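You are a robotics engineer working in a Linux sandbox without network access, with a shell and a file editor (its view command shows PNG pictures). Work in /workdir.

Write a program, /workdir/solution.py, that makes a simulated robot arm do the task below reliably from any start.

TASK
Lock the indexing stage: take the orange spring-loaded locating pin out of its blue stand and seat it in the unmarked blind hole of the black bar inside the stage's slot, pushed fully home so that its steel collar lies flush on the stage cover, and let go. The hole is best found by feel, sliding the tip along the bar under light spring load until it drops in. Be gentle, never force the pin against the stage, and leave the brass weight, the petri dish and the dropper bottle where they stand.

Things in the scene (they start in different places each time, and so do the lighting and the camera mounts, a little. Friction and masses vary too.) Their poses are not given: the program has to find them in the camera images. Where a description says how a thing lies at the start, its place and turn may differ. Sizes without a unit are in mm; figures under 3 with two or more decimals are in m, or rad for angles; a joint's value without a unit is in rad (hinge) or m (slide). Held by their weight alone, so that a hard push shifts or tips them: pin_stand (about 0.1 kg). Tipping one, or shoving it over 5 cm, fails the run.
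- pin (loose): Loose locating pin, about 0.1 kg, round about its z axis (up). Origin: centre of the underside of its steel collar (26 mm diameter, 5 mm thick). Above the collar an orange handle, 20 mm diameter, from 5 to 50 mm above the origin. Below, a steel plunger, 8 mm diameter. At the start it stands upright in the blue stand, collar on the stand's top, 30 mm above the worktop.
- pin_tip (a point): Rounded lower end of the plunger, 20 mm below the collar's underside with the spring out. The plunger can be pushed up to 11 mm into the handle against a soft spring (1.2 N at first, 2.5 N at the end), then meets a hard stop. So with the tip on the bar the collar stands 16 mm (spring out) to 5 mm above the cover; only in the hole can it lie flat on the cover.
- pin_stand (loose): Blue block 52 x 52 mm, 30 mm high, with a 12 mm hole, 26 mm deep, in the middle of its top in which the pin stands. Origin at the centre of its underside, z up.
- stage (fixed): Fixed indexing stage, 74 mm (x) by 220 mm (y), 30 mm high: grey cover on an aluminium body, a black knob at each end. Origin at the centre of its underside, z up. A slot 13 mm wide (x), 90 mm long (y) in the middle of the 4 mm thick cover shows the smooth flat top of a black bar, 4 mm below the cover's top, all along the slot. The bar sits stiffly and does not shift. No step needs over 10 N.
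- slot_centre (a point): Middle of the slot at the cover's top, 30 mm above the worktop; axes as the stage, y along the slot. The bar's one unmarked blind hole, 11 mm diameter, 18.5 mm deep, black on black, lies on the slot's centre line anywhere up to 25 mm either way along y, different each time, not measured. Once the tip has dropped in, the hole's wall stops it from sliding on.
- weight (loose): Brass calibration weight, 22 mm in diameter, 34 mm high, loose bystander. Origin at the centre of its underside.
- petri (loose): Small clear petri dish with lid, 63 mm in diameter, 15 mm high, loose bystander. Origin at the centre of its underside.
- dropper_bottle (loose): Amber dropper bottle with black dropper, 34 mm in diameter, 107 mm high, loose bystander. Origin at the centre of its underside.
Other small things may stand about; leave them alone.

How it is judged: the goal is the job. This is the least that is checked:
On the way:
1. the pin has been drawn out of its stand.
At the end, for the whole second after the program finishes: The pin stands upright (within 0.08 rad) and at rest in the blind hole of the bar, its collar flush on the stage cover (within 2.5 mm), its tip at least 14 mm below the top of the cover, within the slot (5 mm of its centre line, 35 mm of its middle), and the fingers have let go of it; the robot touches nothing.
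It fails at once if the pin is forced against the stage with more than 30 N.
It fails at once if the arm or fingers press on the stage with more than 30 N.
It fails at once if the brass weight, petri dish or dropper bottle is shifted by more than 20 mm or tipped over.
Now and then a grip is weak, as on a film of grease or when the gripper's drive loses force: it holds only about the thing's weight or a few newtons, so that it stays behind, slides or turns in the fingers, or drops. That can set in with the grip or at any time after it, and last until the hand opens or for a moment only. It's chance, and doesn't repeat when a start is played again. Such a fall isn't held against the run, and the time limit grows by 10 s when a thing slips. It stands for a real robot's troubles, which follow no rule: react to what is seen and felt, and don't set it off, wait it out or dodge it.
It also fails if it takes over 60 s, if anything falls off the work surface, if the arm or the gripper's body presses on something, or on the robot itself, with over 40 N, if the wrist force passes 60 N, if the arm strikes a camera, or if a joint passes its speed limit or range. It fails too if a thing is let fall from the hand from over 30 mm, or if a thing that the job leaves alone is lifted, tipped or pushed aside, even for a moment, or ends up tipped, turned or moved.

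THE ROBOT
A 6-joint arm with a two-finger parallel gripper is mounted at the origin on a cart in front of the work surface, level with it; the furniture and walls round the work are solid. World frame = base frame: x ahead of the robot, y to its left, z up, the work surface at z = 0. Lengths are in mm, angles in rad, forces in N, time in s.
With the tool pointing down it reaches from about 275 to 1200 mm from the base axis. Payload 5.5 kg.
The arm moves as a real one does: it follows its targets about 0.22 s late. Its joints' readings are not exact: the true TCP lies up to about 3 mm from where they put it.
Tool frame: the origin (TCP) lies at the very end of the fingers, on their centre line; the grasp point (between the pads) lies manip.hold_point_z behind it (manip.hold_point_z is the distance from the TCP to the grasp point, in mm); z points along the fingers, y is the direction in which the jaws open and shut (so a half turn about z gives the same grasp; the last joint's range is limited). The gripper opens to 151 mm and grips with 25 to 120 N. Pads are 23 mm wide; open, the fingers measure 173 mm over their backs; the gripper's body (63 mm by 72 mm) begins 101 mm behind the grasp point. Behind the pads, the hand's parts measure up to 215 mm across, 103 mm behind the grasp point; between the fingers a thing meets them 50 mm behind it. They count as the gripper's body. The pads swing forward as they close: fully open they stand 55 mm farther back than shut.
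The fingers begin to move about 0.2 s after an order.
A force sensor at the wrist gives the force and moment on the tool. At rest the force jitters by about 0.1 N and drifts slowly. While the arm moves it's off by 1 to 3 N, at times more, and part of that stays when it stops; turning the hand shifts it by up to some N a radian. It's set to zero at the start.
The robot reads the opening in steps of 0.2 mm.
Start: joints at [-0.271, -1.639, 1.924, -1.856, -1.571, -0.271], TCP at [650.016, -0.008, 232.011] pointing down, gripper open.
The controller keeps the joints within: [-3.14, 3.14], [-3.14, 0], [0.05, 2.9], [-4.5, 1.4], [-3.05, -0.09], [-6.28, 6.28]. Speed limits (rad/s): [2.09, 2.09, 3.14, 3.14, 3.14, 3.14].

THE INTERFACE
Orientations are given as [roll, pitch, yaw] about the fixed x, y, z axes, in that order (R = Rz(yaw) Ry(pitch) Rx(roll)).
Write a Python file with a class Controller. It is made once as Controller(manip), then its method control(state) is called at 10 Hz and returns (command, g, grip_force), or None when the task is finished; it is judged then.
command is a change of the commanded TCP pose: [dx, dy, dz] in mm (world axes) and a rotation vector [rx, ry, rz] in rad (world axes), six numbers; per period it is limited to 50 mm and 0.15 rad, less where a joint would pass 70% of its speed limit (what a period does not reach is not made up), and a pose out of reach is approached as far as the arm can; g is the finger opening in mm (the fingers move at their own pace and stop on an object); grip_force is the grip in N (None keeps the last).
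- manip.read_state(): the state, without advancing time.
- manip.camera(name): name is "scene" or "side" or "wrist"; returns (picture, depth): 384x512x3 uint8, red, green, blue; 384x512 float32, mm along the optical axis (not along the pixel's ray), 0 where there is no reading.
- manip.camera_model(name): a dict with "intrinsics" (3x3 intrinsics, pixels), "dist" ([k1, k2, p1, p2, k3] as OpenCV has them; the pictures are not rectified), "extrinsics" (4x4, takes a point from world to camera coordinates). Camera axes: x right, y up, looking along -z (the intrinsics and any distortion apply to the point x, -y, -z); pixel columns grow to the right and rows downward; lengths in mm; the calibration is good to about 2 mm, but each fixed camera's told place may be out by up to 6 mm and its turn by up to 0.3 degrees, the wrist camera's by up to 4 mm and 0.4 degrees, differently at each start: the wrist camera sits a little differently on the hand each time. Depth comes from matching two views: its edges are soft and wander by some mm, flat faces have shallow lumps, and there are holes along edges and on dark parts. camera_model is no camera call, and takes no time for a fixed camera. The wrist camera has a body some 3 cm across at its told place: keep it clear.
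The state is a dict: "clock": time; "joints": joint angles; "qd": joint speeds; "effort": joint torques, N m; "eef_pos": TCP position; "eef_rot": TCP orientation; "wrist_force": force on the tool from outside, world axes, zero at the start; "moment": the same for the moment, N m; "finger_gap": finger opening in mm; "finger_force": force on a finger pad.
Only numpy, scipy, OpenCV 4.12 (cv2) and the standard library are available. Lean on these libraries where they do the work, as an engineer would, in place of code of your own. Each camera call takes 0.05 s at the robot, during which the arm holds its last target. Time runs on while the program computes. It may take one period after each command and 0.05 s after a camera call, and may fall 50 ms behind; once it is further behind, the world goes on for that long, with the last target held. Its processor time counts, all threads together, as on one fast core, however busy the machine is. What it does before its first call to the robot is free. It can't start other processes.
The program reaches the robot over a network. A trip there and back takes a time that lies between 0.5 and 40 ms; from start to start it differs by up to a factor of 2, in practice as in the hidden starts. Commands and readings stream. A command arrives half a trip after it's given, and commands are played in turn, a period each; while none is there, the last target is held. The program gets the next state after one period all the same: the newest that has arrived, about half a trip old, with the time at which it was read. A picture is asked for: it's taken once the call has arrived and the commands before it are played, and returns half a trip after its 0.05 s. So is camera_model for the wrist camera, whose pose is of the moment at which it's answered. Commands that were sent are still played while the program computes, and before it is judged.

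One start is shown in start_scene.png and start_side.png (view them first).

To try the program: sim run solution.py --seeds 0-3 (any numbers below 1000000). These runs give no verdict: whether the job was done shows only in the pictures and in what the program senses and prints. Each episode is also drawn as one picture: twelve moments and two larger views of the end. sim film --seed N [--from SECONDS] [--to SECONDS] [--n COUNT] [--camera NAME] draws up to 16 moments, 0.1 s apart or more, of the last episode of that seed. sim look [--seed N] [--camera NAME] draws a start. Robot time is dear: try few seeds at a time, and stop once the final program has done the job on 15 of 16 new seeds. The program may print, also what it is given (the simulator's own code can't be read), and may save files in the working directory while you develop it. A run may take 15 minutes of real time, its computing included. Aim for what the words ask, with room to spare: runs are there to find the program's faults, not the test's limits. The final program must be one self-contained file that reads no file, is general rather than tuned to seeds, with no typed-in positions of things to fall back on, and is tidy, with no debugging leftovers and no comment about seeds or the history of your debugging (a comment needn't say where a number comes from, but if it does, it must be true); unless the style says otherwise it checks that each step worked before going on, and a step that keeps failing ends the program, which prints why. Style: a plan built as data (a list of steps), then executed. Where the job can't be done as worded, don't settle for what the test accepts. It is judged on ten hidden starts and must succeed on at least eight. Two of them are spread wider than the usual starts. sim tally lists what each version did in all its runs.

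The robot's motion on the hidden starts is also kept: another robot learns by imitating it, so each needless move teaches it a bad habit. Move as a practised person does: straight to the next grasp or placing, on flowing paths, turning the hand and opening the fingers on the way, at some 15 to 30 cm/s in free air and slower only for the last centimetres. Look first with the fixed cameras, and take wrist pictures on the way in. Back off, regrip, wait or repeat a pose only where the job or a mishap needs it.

View /workdir/start_scene.png

View /workdir/start_side.png

```bash
cd /workdir; ls -la; sim --help; sim run --help; sim look --help; sim film --help; nproc; python3 -V
```

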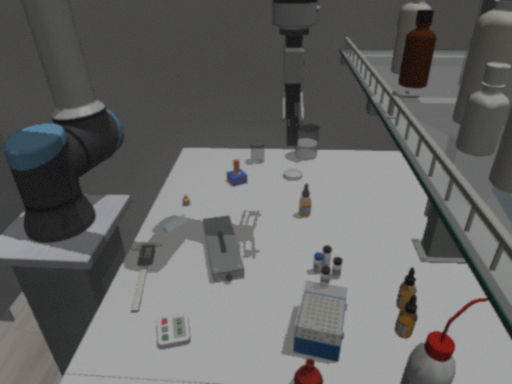

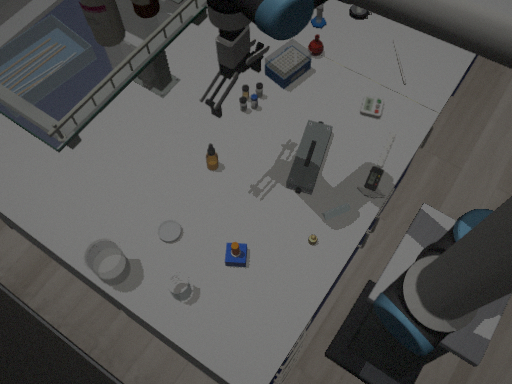

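```text
total 588
drwxr-xr-x  3 agent agent   4096 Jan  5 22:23 .
drwxr-xr-x 23 root  root    4096 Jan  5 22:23 ..
drwxr-xr-x  2 agent agent   4096 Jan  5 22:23 pics
-rw-r--r--  1 agent agent 276020 Jan  1  1970 start_scene.png
-rw-r--r--  1 agent agent 310604 Jan  1  1970 start_side.png
usage: sim [-h] {run,look,film,tally} ...

positional arguments:
  {run,look,film,tally}

options:
  -h, --help            show this help message and exit
usage: sim run [-h] [--seeds SEEDS] [--film] program

positional arguments:
  program

options:
  -h, --help     show this help message and exit
  --seeds SEEDS
  --film
usage: sim look [-h] [--seed SEED] [--camera CAMERA]

options:
  -h, --help       show this help message and exit
  --seed SEED
  --camera CAMERA
usage: sim film [-h] [--seed SEED] [--from START] [--to STOP] [--n N]
                [--camera CAMERA]

options:
  -h, --help       show this help message and exit
  --seed SEED
  --from START
  --to STOP
  --n N
  --camera CAMERA
4
Python 3.13.15
```

```bash
cd /workdir; mkdir -p data; cat > cap.py <<'E'
import numpy as np, pickle, time, os
class Controller:
    def __init__(s, manip):
        s.m=manip
    def control(s, st):
        d={'st':st,'hold':s.m.hold_point_z}
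        for n in ('scene','side','wrist'):
            d[n]=(s.m.camera(n), s.m.camera_model(n))
        k=int(d['scene'][0][0].astype(np.int64).sum())
        pickle.dump(d,open(f'data/c{k}.pkl','wb'))
        print(k, st, s.m.hold_point_z, [a for a in dir(s.m) if a[0]!='_'])
        for n in ('scene','side','wrist'): print(n, d[n][1], np.linalg.inv(d[n][1]['extrinsics'])[:3,3])
        return None
E
time sim run cap.py --seeds 0-7 > cap.log; head -70 cap.log; ls data pics
```

```text
seed 0: ran (1.49 s)
  peaks (forces smoothed over 0.04 s; joint_speed as a share of its limit): {'wrist_N': 0.03, 'joint_speed': 0.0}
  printed:
    71778798 {'clock': 0.0, 'joints': array([-0.27100721, -1.63870382,  1.92421345, -1.85629718, -1.57080091,
           -0.27101874]), 'qd': array([ 5.04128006e-04, -2.69775912e-04, -4.65677458e-04, -7.31376208e-04,
           -1.97849268e-04, -1.90000720e-05]), 'effort': array([ 5.92318592e-03, -3.99862337e+01, -4.72249370e+01, -4.54414834e+00,
           -1.28253491e-02,  2.92399204e-03]), 'eef_pos': array([ 6.50007418e+02, -1.05153223e-02,  2.32003947e+02]), 'eef_rot': array([3.14159058e+00, 9.67801924e-06, 1.15337400e-05]), 'wrist_force': array([0., 0., 0.]), 'moment': array([-6.73817462e-05, -9.48082696e-04,  5.73505083e-04]), 'finger_force': 0.0, 'finger_gap': 150.72} 18.0 ['Unreachable', 'camera', 'camera_model', 'hold_point_z', 'read_state']
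    scene {'intrinsics': array([[385.85631156,   0.        , 252.04642095],
           [  0.        , 385.85631156, 190.42670962],
           [  0.        ,   0.        ,   1.        ]]), 'dist': array([-0.03819182,  0.        ,  0.        ,  0.        ,  0.        ]), 'extrinsics': array([[ 9.96150501e-01,  8.37989786e-02, -2.57276222e-02,
            -5.20799354e+02],
           [-2.11988929e-02,  5.15075897e-01,  8.56882388e-01,
            -7.56101581e+01],
           [ 8.50575470e-02, -8.53038423e-01,  5.14869559e-01,
            -1.10106502e+03],
           [ 0.00000000e+00,  0.00000000e+00,  0.00000000e+00,
             1.00000000e+00]])} [ 610.8455755  -856.66334205  618.29494354]
    side {'intrinsics': array([[496.47874714,   0.        , 256.63705132],
           [  0.        , 496.47874714, 191.64978441],
           [  0.        ,   0.        ,   1.        ]]), 'dist': array([-0.05883557,  0.        ,  0.        ,  0.        ,  0.        ]), 'extrinsics': array([[-8.18513218e-01, -5.74447531e-01, -6.79309771e-03,
             4.72365952e+02],
           [ 5.02073944e-01, -7.21037153e-01,  4.77521914e-01,
            -2.32679441e+02],
           [-2.79209361e-01,  3.87447361e-01,  8.78593578e-01,
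            -1.24944507e+03],
           [ 0.00000000e+00,  0.00000000e+00,  0.00000000e+00,
             1.00000000e+00]])} [ 154.60330177  587.67312724 1212.07277182]
    wrist {'intrinsics': array([[316.84666756,   0.        , 249.37122354],
           [  0.        , 316.84666756, 194.8586867 ],
           [  0.        ,   0.        ,   1.        ]]), 'dist': array([-0.01284624,  0.        ,  0.        ,  0.        ,  0.        ]), 'extrinsics': array([[ 6.59071644e-04, -9.99999656e-01,  5.03585969e-04,
             6.80610249e+00],
           [ 9.50242484e-01,  4.69405551e-04, -3.11510837e-01,
            -5.54682585e+02],
           [ 3.11510493e-01,  6.83836741e-04,  9.50242466e-01,
            -6.61900816e+02],
           [ 0.00000000e+00,  0.00000000e+00,  0.00000000e+00,
             1.00000000e+00]])} [733.26752094   7.51910333 456.17319996]
seed 1: ran (1.47 s)
  peaks (forces smoothed over 0.04 s; joint_speed as a share of its limit): {'wrist_N': 0.03, 'joint_speed': 0.0}
  printed:
    67956033 {'clock': 0.0, 'joints': array([-0.27099848, -1.63869583,  1.92420128, -1.85630587, -1.57079845,
           -0.27099566]), 'qd': array([-0.00015371,  0.00019395, -0.00032537, -0.00037505,  0.00163271,
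            0.00081104]), 'effort': array([ 7.47133785e-03, -3.99955954e+01, -4.72214036e+01, -4.54308812e+00,
           -4.93631145e-03,  6.71654085e-03]), 'eef_pos': array([ 6.50017993e+02, -6.75886438e-03,  2.32008108e+02]), 'eef_rot': array([ 3.14158951e+00, -3.37026622e-06, -2.82061368e-06]), 'wrist_force': array([0., 0., 0.]), 'moment': array([0.01098882, 0.00732546, 0.00414071]), 'finger_force': 0.0, 'finger_gap': 150.72} 18.0 ['Unreachable', 'camera', 'camera_model', 'hold_point_z', 'read_state']
    scene {'intrinsics': array([[385.85631156,   0.        , 252.04642095],
           [  0.        , 385.85631156, 190.42670962],
           [  0.        ,   0.        ,   1.        ]]), 'dist': array([-0.03819182,  0.        ,  0.        ,  0.        ,  0.        ]), 'extrinsics': array([[ 9.97211191e-01,  7.46311322e-02, -1.85140376e-04,
            -5.62591410e+02],
           [-3.87929163e-02,  5.20461830e-01,  8.53003278e-01,
            -6.90686320e+01],
           [ 6.37569589e-02, -8.50617233e-01,  5.21905521e-01,
            -1.07711540e+03],
           [ 0.00000000e+00,  0.00000000e+00,  0.00000000e+00,
             1.00000000e+00]])} [ 627.01667856 -838.27850442  620.96408713]
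    side {'intrinsics': array([[496.47874714,   0.        , 256.63705132],
           [  0.        , 496.47874714, 191.64978441],
           [  0.        ,   0.        ,   1.        ]]), 'dist': array([-0.05883557,  0.        ,  0.        ,  0.        ,  0.        ]), 'extrinsics': array([[-8.35210767e-01, -5.49923084e-01, -2.75248247e-03,
             4.73131362e+02],
           [ 4.84931851e-01, -7.38845583e-01,  4.67919121e-01,
            -2.23619516e+02],
           [-2.59353186e-01,  3.89476322e-01,  8.83767005e-01,
            -1.27786758e+03],
           [ 0.00000000e+00,  0.00000000e+00,  0.00000000e+00,
             1.00000000e+00]])} [ 172.1856062   592.66473004 1235.27533564]
    wrist {'intrinsics': array([[316.84666756,   0.        , 249.37122354],
           [  0.        , 316.84666756, 194.8586867 ],
           [  0.        ,   0.        ,   1.        ]]), 'dist': array([-0.01284624,  0.        ,  0.        ,  0.        ,  0.        ]), 'extrinsics': array([[ 6.58925713e-04, -9.99999656e-01,  5.03746997e-04,
             6.80240821e+00],
           [ 9.50242399e-01,  4.69216532e-04, -3.11511097e-01,
            -5.54680697e+02],
data:
c65445778.pkl
c66437861.pkl
c67956033.pkl
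c68935288.pkl
c70836567.pkl
c70958475.pkl
c71778798.pkl
c72454406.pkl

pics:

real	0m9.855s
user	0m0.014s
sys	0m0.010s
```

```bash
cd /workdir; tail -5 cap.log; i=0; for k in $(grep -oE "^    [0-9]{8}" cap.log); do mv data/c$k.pkl data/s$i.pkl; i=$((i+1)); done
cat > v.py <<'E'
import pickle,cv2,numpy as np
for b in (0,4):
    rows=[]
    for i in range(b,b+4):
        d=pickle.load(open(f'data/s{i}.pkl','rb'))
        rows.append(np.hstack([d[n][0][0] for n in ('scene','side','wrist')]))
    cv2.imwrite(f'm{b}.png',np.vstack(rows)[...,::-1])
E
python3 v.py; ls . pics
```

View /workdir/m0.png

View /workdir/m4.png

```text
           [ 3.11510753e-01,  6.83944426e-04,  9.50242381e-01,
            -6.61909100e+02],
           [ 0.00000000e+00,  0.00000000e+00,  0.00000000e+00,
             1.00000000e+00]])} [733.26853095   7.51392093 456.18143   ]
8 run
.:
cap.log
cap.py
data
m0.png
m4.png
pics
start_scene.png
start_side.png
v.py

pics:
```

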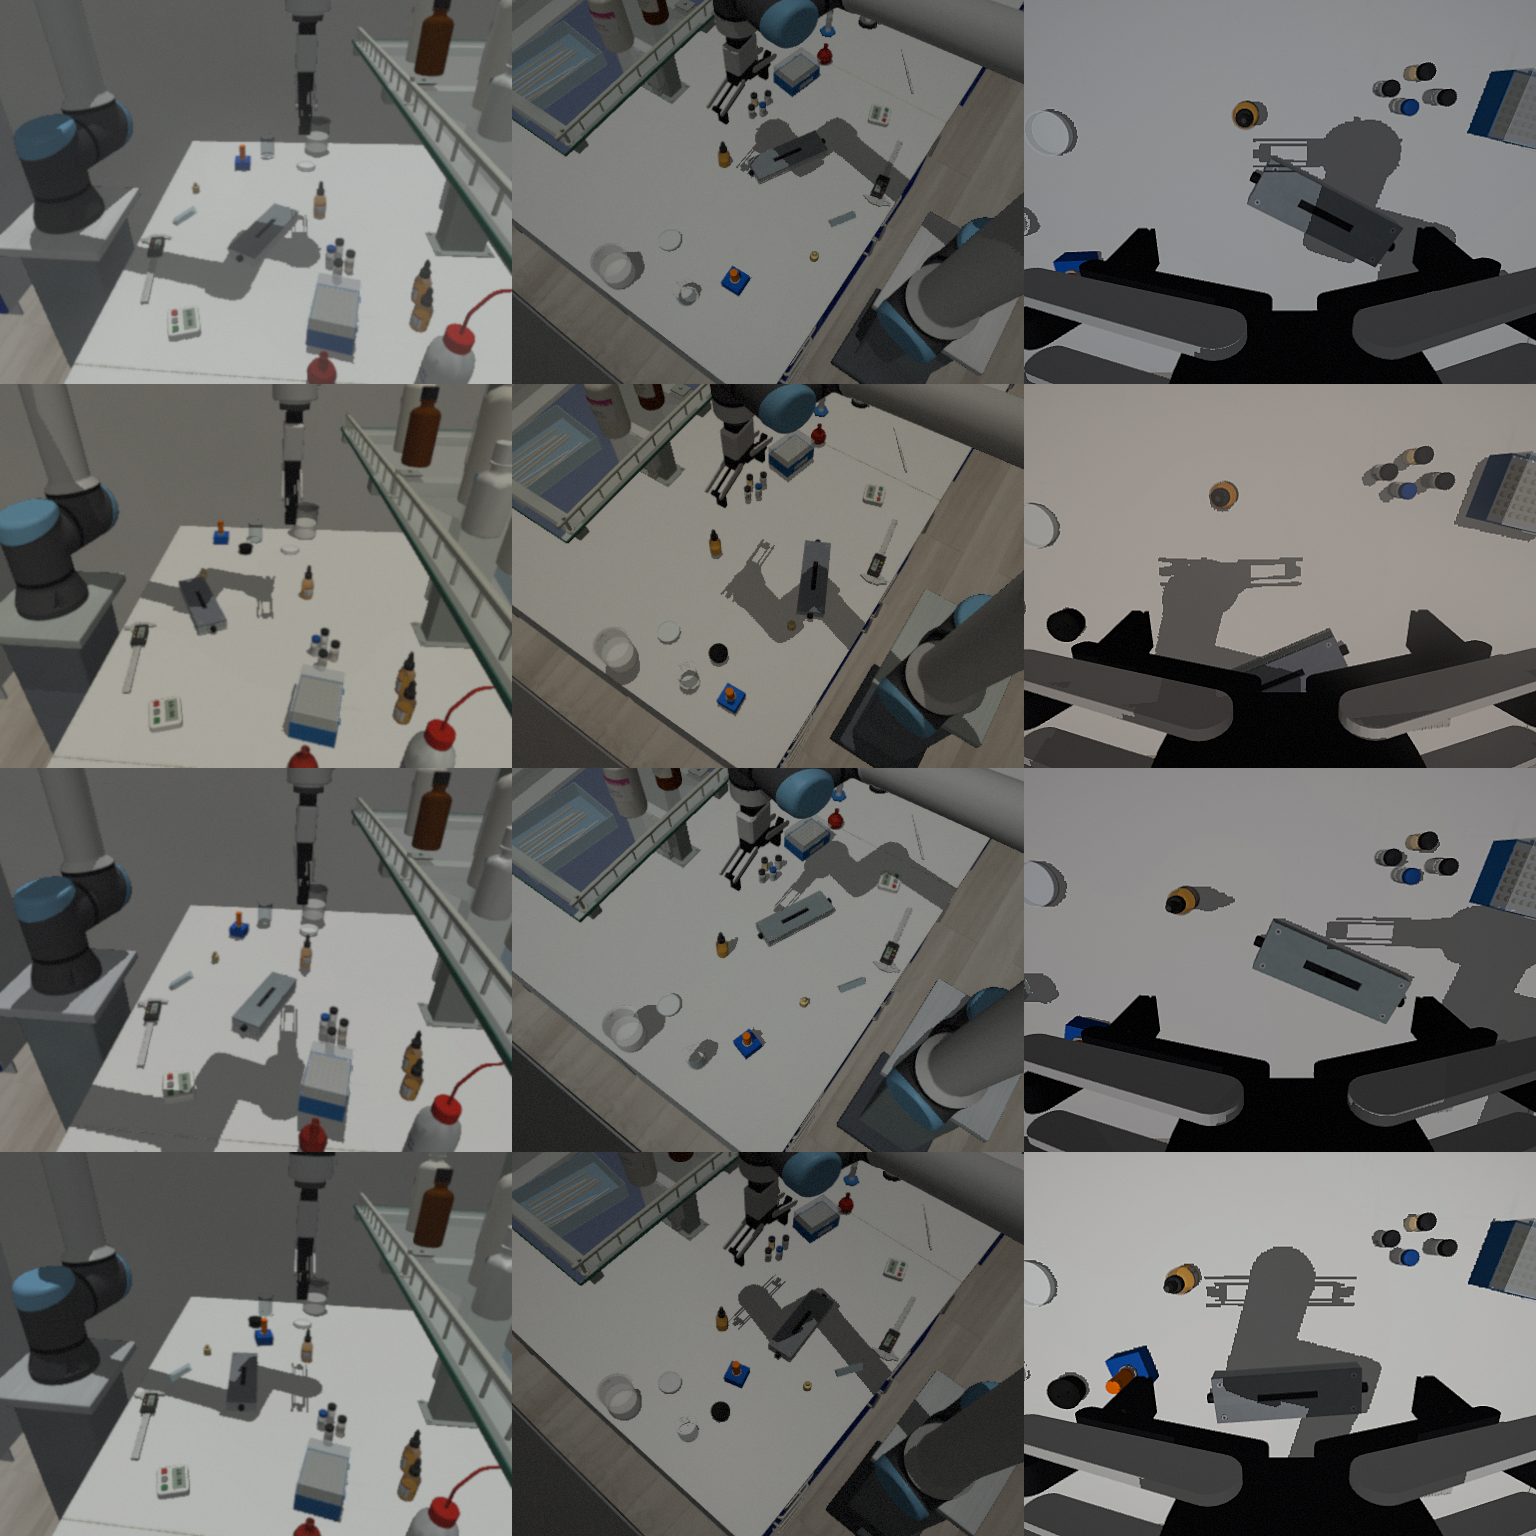

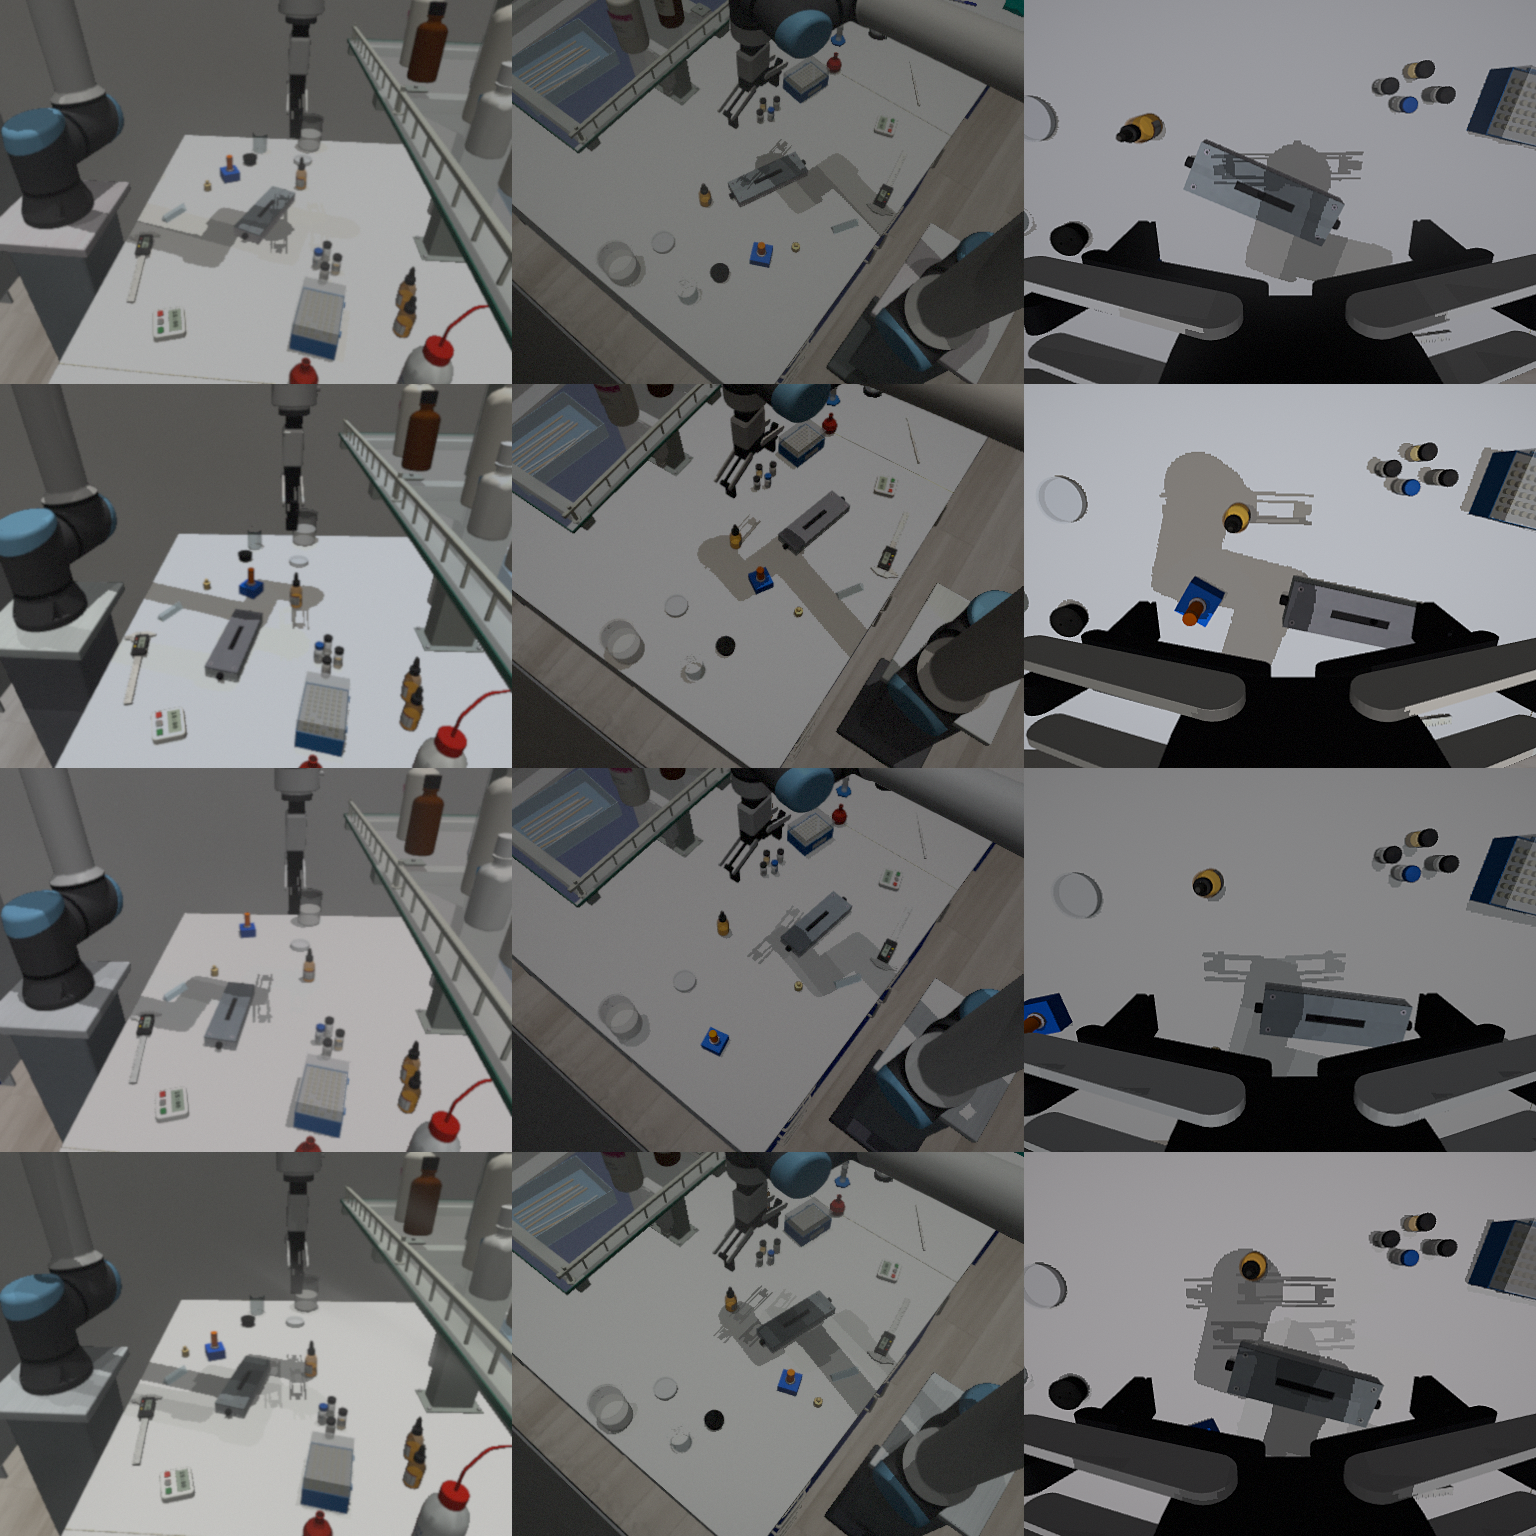

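```bash
cd /workdir; cat > v2.py <<'E'
import pickle,cv2,numpy as np
def cloud(dep,m):
    u,v=np.meshgrid(np.arange(512.),np.arange(384.))
    n=cv2.undistortPoints(np.stack([u,v],-1).reshape(-1,1,2),m['intrinsics'],m['dist']).reshape(384,512,2)
    r=np.dstack([n[...,0],-n[...,1],-np.ones((384,512))])
    T=np.linalg.inv(m['extrinsics'])
    return (r*dep[...,None])@T[:3,:3].T+T[:3,3]
if __name__=='__main__':
  rows=[]
  for i in (0,1,3,5):
    d=pickle.load(open(f'data/s{i}.pkl','rb'));r=[]
    for n in ('scene','side','wrist'):
        (im,dep),m=d[n];P=cloud(dep,m)
        c=cv2.applyColorMap(np.clip((P[...,2]+15)*255/75,0,255).astype(np.uint8),cv2.COLORMAP_TURBO);c[dep==0]=0;r.append(c)
        z=P[...,2][(abs(P[...,2])<15)&(P[...,0]>300)];print(i,n,np.median(z),z.std())
    rows.append(np.hstack(r))
  cv2.imwrite('h.png',np.vstack(rows))
E
python3 v2.py
```

View /workdir/h.png

```text
0 scene 4.978732576960169 2.6723776350639006
0 side -5.0825622718462 4.1005194818261845
0 wrist 0.6898902217457703 2.4933037096865727
1 scene -0.9571616754553816 3.1667922602659333
1 side -1.2118583047824814 3.7114713539644835
1 wrist -1.0801467593401526 2.077958516408182
3 scene -4.310589387456844 3.7888041637974164
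3 side 4.851862088744383 3.5722371624395346
3 wrist 0.9641832567805295 2.150996040814341
5 scene -1.083774255387425 3.16826420319366
5 side 2.4291828326793166 3.3614789773203095
5 wrist -1.7758745073118405 2.5273710621620333
```

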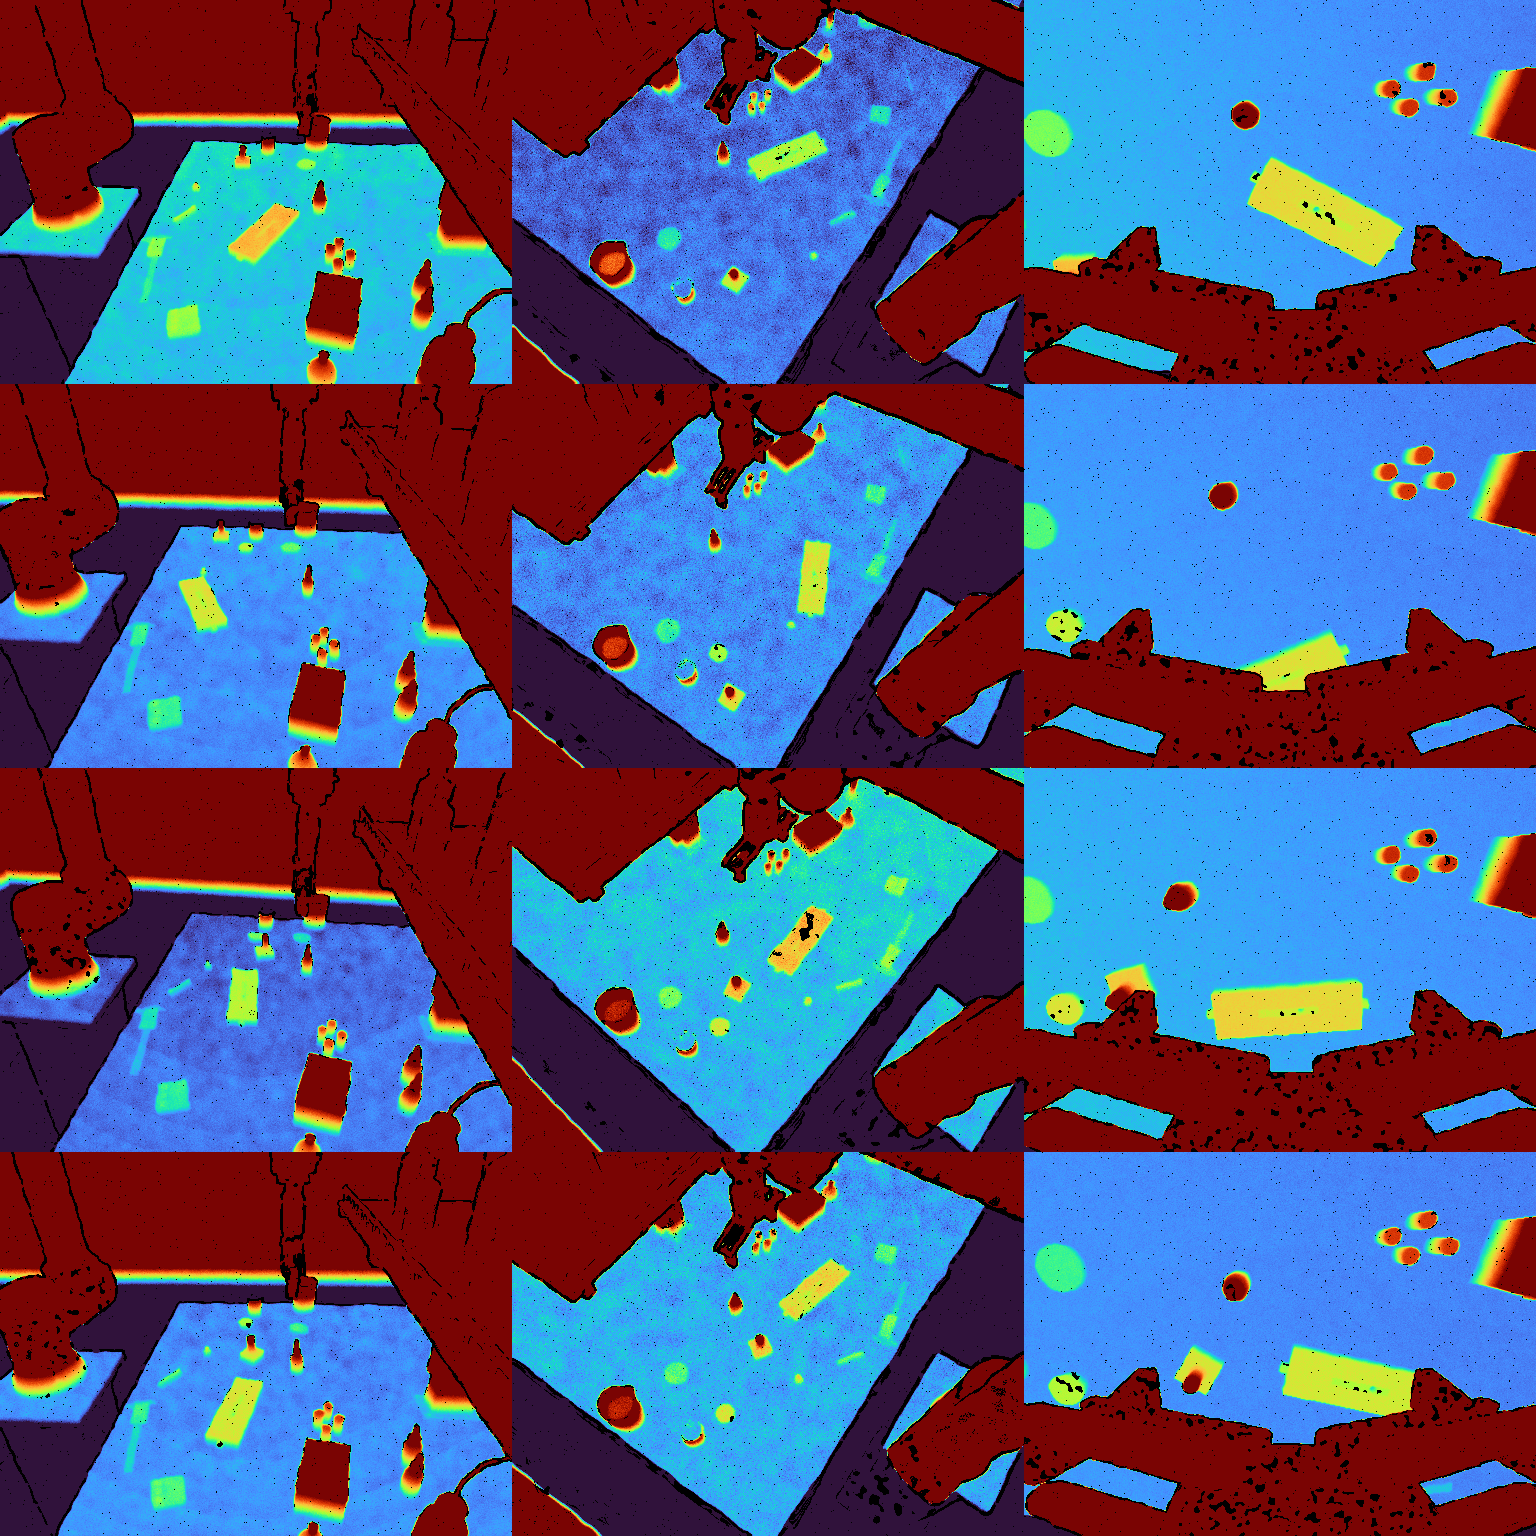

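```bash
cd /workdir; cat > per.py <<'E'
import numpy as np, cv2
from scipy.spatial.transform import Rotation as Rot
from v2 import cloud
def level(P,dep):
    s=P[::6,::6][dep[::6,::6]>0]; s=s[(abs(s[:,2])<14)&(s[:,0]>250)]
    A=np.c_[s[:,:2],np.ones(len(s))];k=np.ones(len(s),bool)
    for t in (6,4,3):
        c=np.linalg.lstsq(A[k],s[k,2],rcond=None)[0];k=abs(A@c-s[:,2])<t
    P=P.copy();P[...,2]-=P[...,:2]@c[:2]+c[2];return P,c
def coarse(im,dep,m):
    P,c=level(cloud(dep,m),dep);z=P[...,2]
    mk=((abs(z-30)<9)&(dep>0)).astype(np.uint8)
    mk=cv2.morphologyEx(cv2.morphologyEx(mk,cv2.MORPH_CLOSE,np.ones((3,3))),cv2.MORPH_OPEN,np.ones((5,5)))
    n,l=cv2.connectedComponents(mk);best=(1e9,)
    for i in range(1,n):
        p=P[(l==i)&(dep>0)&(abs(z-30)<9)][:,:2].astype(np.float32)
        if len(p)<200: continue
        ce,(w,h),a=cv2.minAreaRect(p)
        if w>h: w,h,a=h,w,a+90
        e=abs(w-74)+abs(h-220)
        if e<best[0]: best=(e,np.array(ce),np.radians((a+90)%180-90),w,h)
    H=cv2.cvtColor(im,cv2.COLOR_RGB2HSV)
    o=(H[...,0]>5)&(H[...,0]<20)&(H[...,1]>140)&(z>60)&(z<90)&(dep>0)
    b=P[(abs(H[...,0].astype(int)-110)<12)&(H[...,1]>140)&(abs(z-28)<10)&(dep>0)]
    n,l=cv2.connectedComponents(o.astype(np.uint8));bp=(0,None)
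    for i in range(1,n):
        q=np.median(P[l==i],0);k=np.linalg.norm(b[:,:2]-q[:2],axis=1)<45
        if k.sum()*(l==i).sum()>bp[0]: bp=(k.sum()*(l==i).sum(),q,np.array(cv2.minAreaRect(b[k,:2].astype(np.float32))[0]))
    return best,bp
if __name__=='__main__':
    import pickle; np.set_printoptions(precision=1,suppress=True)
    for i in range(8):
        d=pickle.load(open(f'data/s{i}.pkl','rb'))
        for n in ('scene','side'): 
            a,b=coarse(*d[n][0],d[n][1]);print(i,n,a[1],np.round([np.degrees(a[2]),*a[3:]],1),b)
E
python3 per.py
cat > ex1.py <<'E'
import sys; sys.path.insert(0,'/workdir')
import numpy as np,pickle
E
sed -n '/^def cloud/,/^if __name/p' v2.py | grep -v __name__ > /tmp/a; sed -n '/^def level/,/^if __name/p' per.py | grep -v __name__ >> /tmp/a
(echo "import numpy as np,pickle,cv2"; cat /tmp/a; cat <<'E'
class Controller:
    def __init__(s,m): s.m=m;s.g=s.run();s.log=[];s.pics=[];s.gap=151
    def control(s,st):
        s.st=st;r=next(s.g,None);s.log.append((st,s.c.copy()))
        if r is None: pickle.dump((s.log,s.pics),open(f'data/e{s.key}.pkl','wb'));print(s.key)
        return r
    def pic(s,tag):
        a=s.m.read_state();p=s.m.camera('wrist');b=s.m.read_state();s.pics.append((tag,p,a,b,s.m.camera_model('wrist'),s.m.read_state()));return p,s.pics[-1][4]
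    def go(s,t,n,pics=(),lin=False):
        a=s.c.copy();t=np.array(t,float)
        for i in range(1,n+1):
            u=i/n;u=u if lin else u*u*(3-2*u);q=a+(t-a)*u;d=q-s.c;s.c=q
            yield [*d[:3],0,0,d[3]],s.gap,50
            if i in pics: s.pic('mv')
    def run(s):
        s.c=np.r_[s.st['eef_pos'],0]
        im,dep=s.m.camera('side');sg,pn=coarse(im,dep,s.m.camera_model('side'));s.key=int(sg[1][0])
        s.pic('start');s.gap=50;yaw=sg[2];p=pn[2]
        yield from s.go([*p,110,yaw],20,(10,13,16,19))
        yield from s.go(s.c,6);(im,dep),m=s.pic('above')
        P,c=level(cloud(dep,m),dep);H=cv2.cvtColor(im,cv2.COLOR_RGB2HSV)
        k=(H[...,0]<20)&(H[...,1]>140)&(abs(P[...,2]-80)<3)&(np.linalg.norm(P[...,:2]-p,axis=2)<30)
        p2=P[k].mean(0);print(p,p2,c)
        yield from s.go([*p2[:2],44,yaw],10);yield from s.go(s.c,4);s.pic('at');s.gap=0
        yield from s.go(s.c,12);s.pic('grip')
        yield from s.go([*p2[:2],150,yaw],10);s.pic('up')
        ax=np.array([np.cos(yaw),np.sin(yaw)]);ay=np.array([-ax[1],ax[0]])
        yield from s.go([*(sg[1]+ay*30),150,yaw],15)
        yield from s.go(s.c,5);s.pic('st150')
        yield from s.go([*(sg[1]+ay*30),105,yaw],6)
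        yield from s.go(s.c,5);s.pic('st105')
        yield from s.go([*(sg[1]+ay*30),75,yaw],6)
        yield from s.go(s.c,5);s.pic('st75')
        yield from s.go([*(sg[1]-ay*30),75,yaw],40,lin=True)
        yield from s.go(s.c,10);s.pic('end')
E
) > ex1.py; sim run ex1.py --seeds 0-2
```

```text
0 scene [562.2 -71.1] [-28.1  81.5 242.8] (np.int64(168), array([464.8, 314.5,  73.9]), array([464. , 307.6]))
0 side [558.8 -66.8] [-27.7  82.7 231.9] (np.int64(14991), array([458. , 316.6,  74.5]), array([460.4, 314. ]))
1 scene [427.8  -5. ] [ 25.5  76.9 236.1] (np.int64(2175), array([424. , 387.5,  69.8]), array([424.1, 390. ]))
1 side [423.4  -9.3] [ 26.5  73.1 222.4] (np.int64(16184), array([419.4, 391.2,  77. ]), array([420.8, 390.7]))
2 scene [575.2 -75. ] [-23.7  80.6 243.6] (np.int64(1272), array([460.9, 302. ,  73.2]), array([458.7, 301.9]))
2 side [587.1 -74.2] [-23.4  85.6 238.5] (np.int64(15675), array([468. , 312.2,  73.5]), array([468.7, 310.2]))
3 scene [516.4 -17.4] [  5.2  73.8 240.1] (np.int64(2640), array([552.8, 207.2,  73.1]), array([552.1, 205.8]))
3 side [518.5 -18.7] [  4.1  81.7 235.7] (np.int64(12064), array([552.6, 211.5,  73.7]), array([553.1, 211.1]))
4 scene [584.1  21.7] [-24.   82.  242.3] (np.int64(560), array([455.7, 214.2,  76.4]), array([453.1, 213.7]))
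4 side [590.   18.4] [-23.   82.3 228.6] (np.int64(8136), array([459.3, 211.9,  75.6]), array([461.2, 209.8]))
5 scene [ 528.2 -125.3] [-10.8  80.2 232.9] (np.int64(5542), array([547.4, 107.6,  70.3]), array([544.5, 111.4]))
5 side [ 529.1 -120.2] [-11.3  79.9 234.6] (np.int64(11092), array([545.6, 121.2,  71.9]), array([547.1, 117.1]))
6 scene [505.1 -85.1] [ -7.1  79.1 234.8] (np.int64(720), array([505.2, 351.9,  71.2]), array([504.4, 349.1]))
6 side [508.3 -84.6] [ -6.4  83.  237.8] (np.int64(4539), array([501.1, 366.6,  68.7]), array([506.7, 358.7]))
7 scene [528.2 -42.5] [-14.6  78.1 237. ] (np.int64(1128), array([430.9, 110.9,  79. ]), array([428., 120.]))
7 side [530.2 -38.7] [-16.   81.1 235.4] (np.int64(10209), array([429. , 120.6,  75.3]), array([429.7, 119.8]))
seed 0: ran (17.73 s)
  peaks (forces smoothed over 0.04 s; joint_speed as a share of its limit): {'wrist_N': 7.63, 'joint_speed': 0.31}
  printed:
    [459.40368652 313.82385254] [463.5908806  312.80783657  79.9103132 ] [-0.00252824  0.00748141 -0.27894557]
    559
seed 1: ran (17.66 s)
  peaks (forces smoothed over 0.04 s; joint_speed as a share of its limit): {'wrist_N': 8.85, 'joint_speed': 0.42}
  printed:
    [420.72348022 390.79821777] [418.69095488 399.0198763   79.99608789] [-0.00638025  0.002126    1.42247184]
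    422
seed 2: ran (17.82 s)
  peaks (forces smoothed over 0.04 s; joint_speed as a share of its limit): {'wrist_N': 8.04, 'joint_speed': 0.31}
  printed:
    [468.63085938 309.95706177] [461.20704689 305.96748192  79.51448577] [-5.17604028e-03 -9.63459085e-04  3.34390962e+00]
    588
seed 0 drawn, picture: /workdir/pics/film_11_0.png
seed 1 drawn, picture: /workdir/pics/film_11_1.png
seed 2 drawn, picture: /workdir/pics/film_11_2.png
3 run
```

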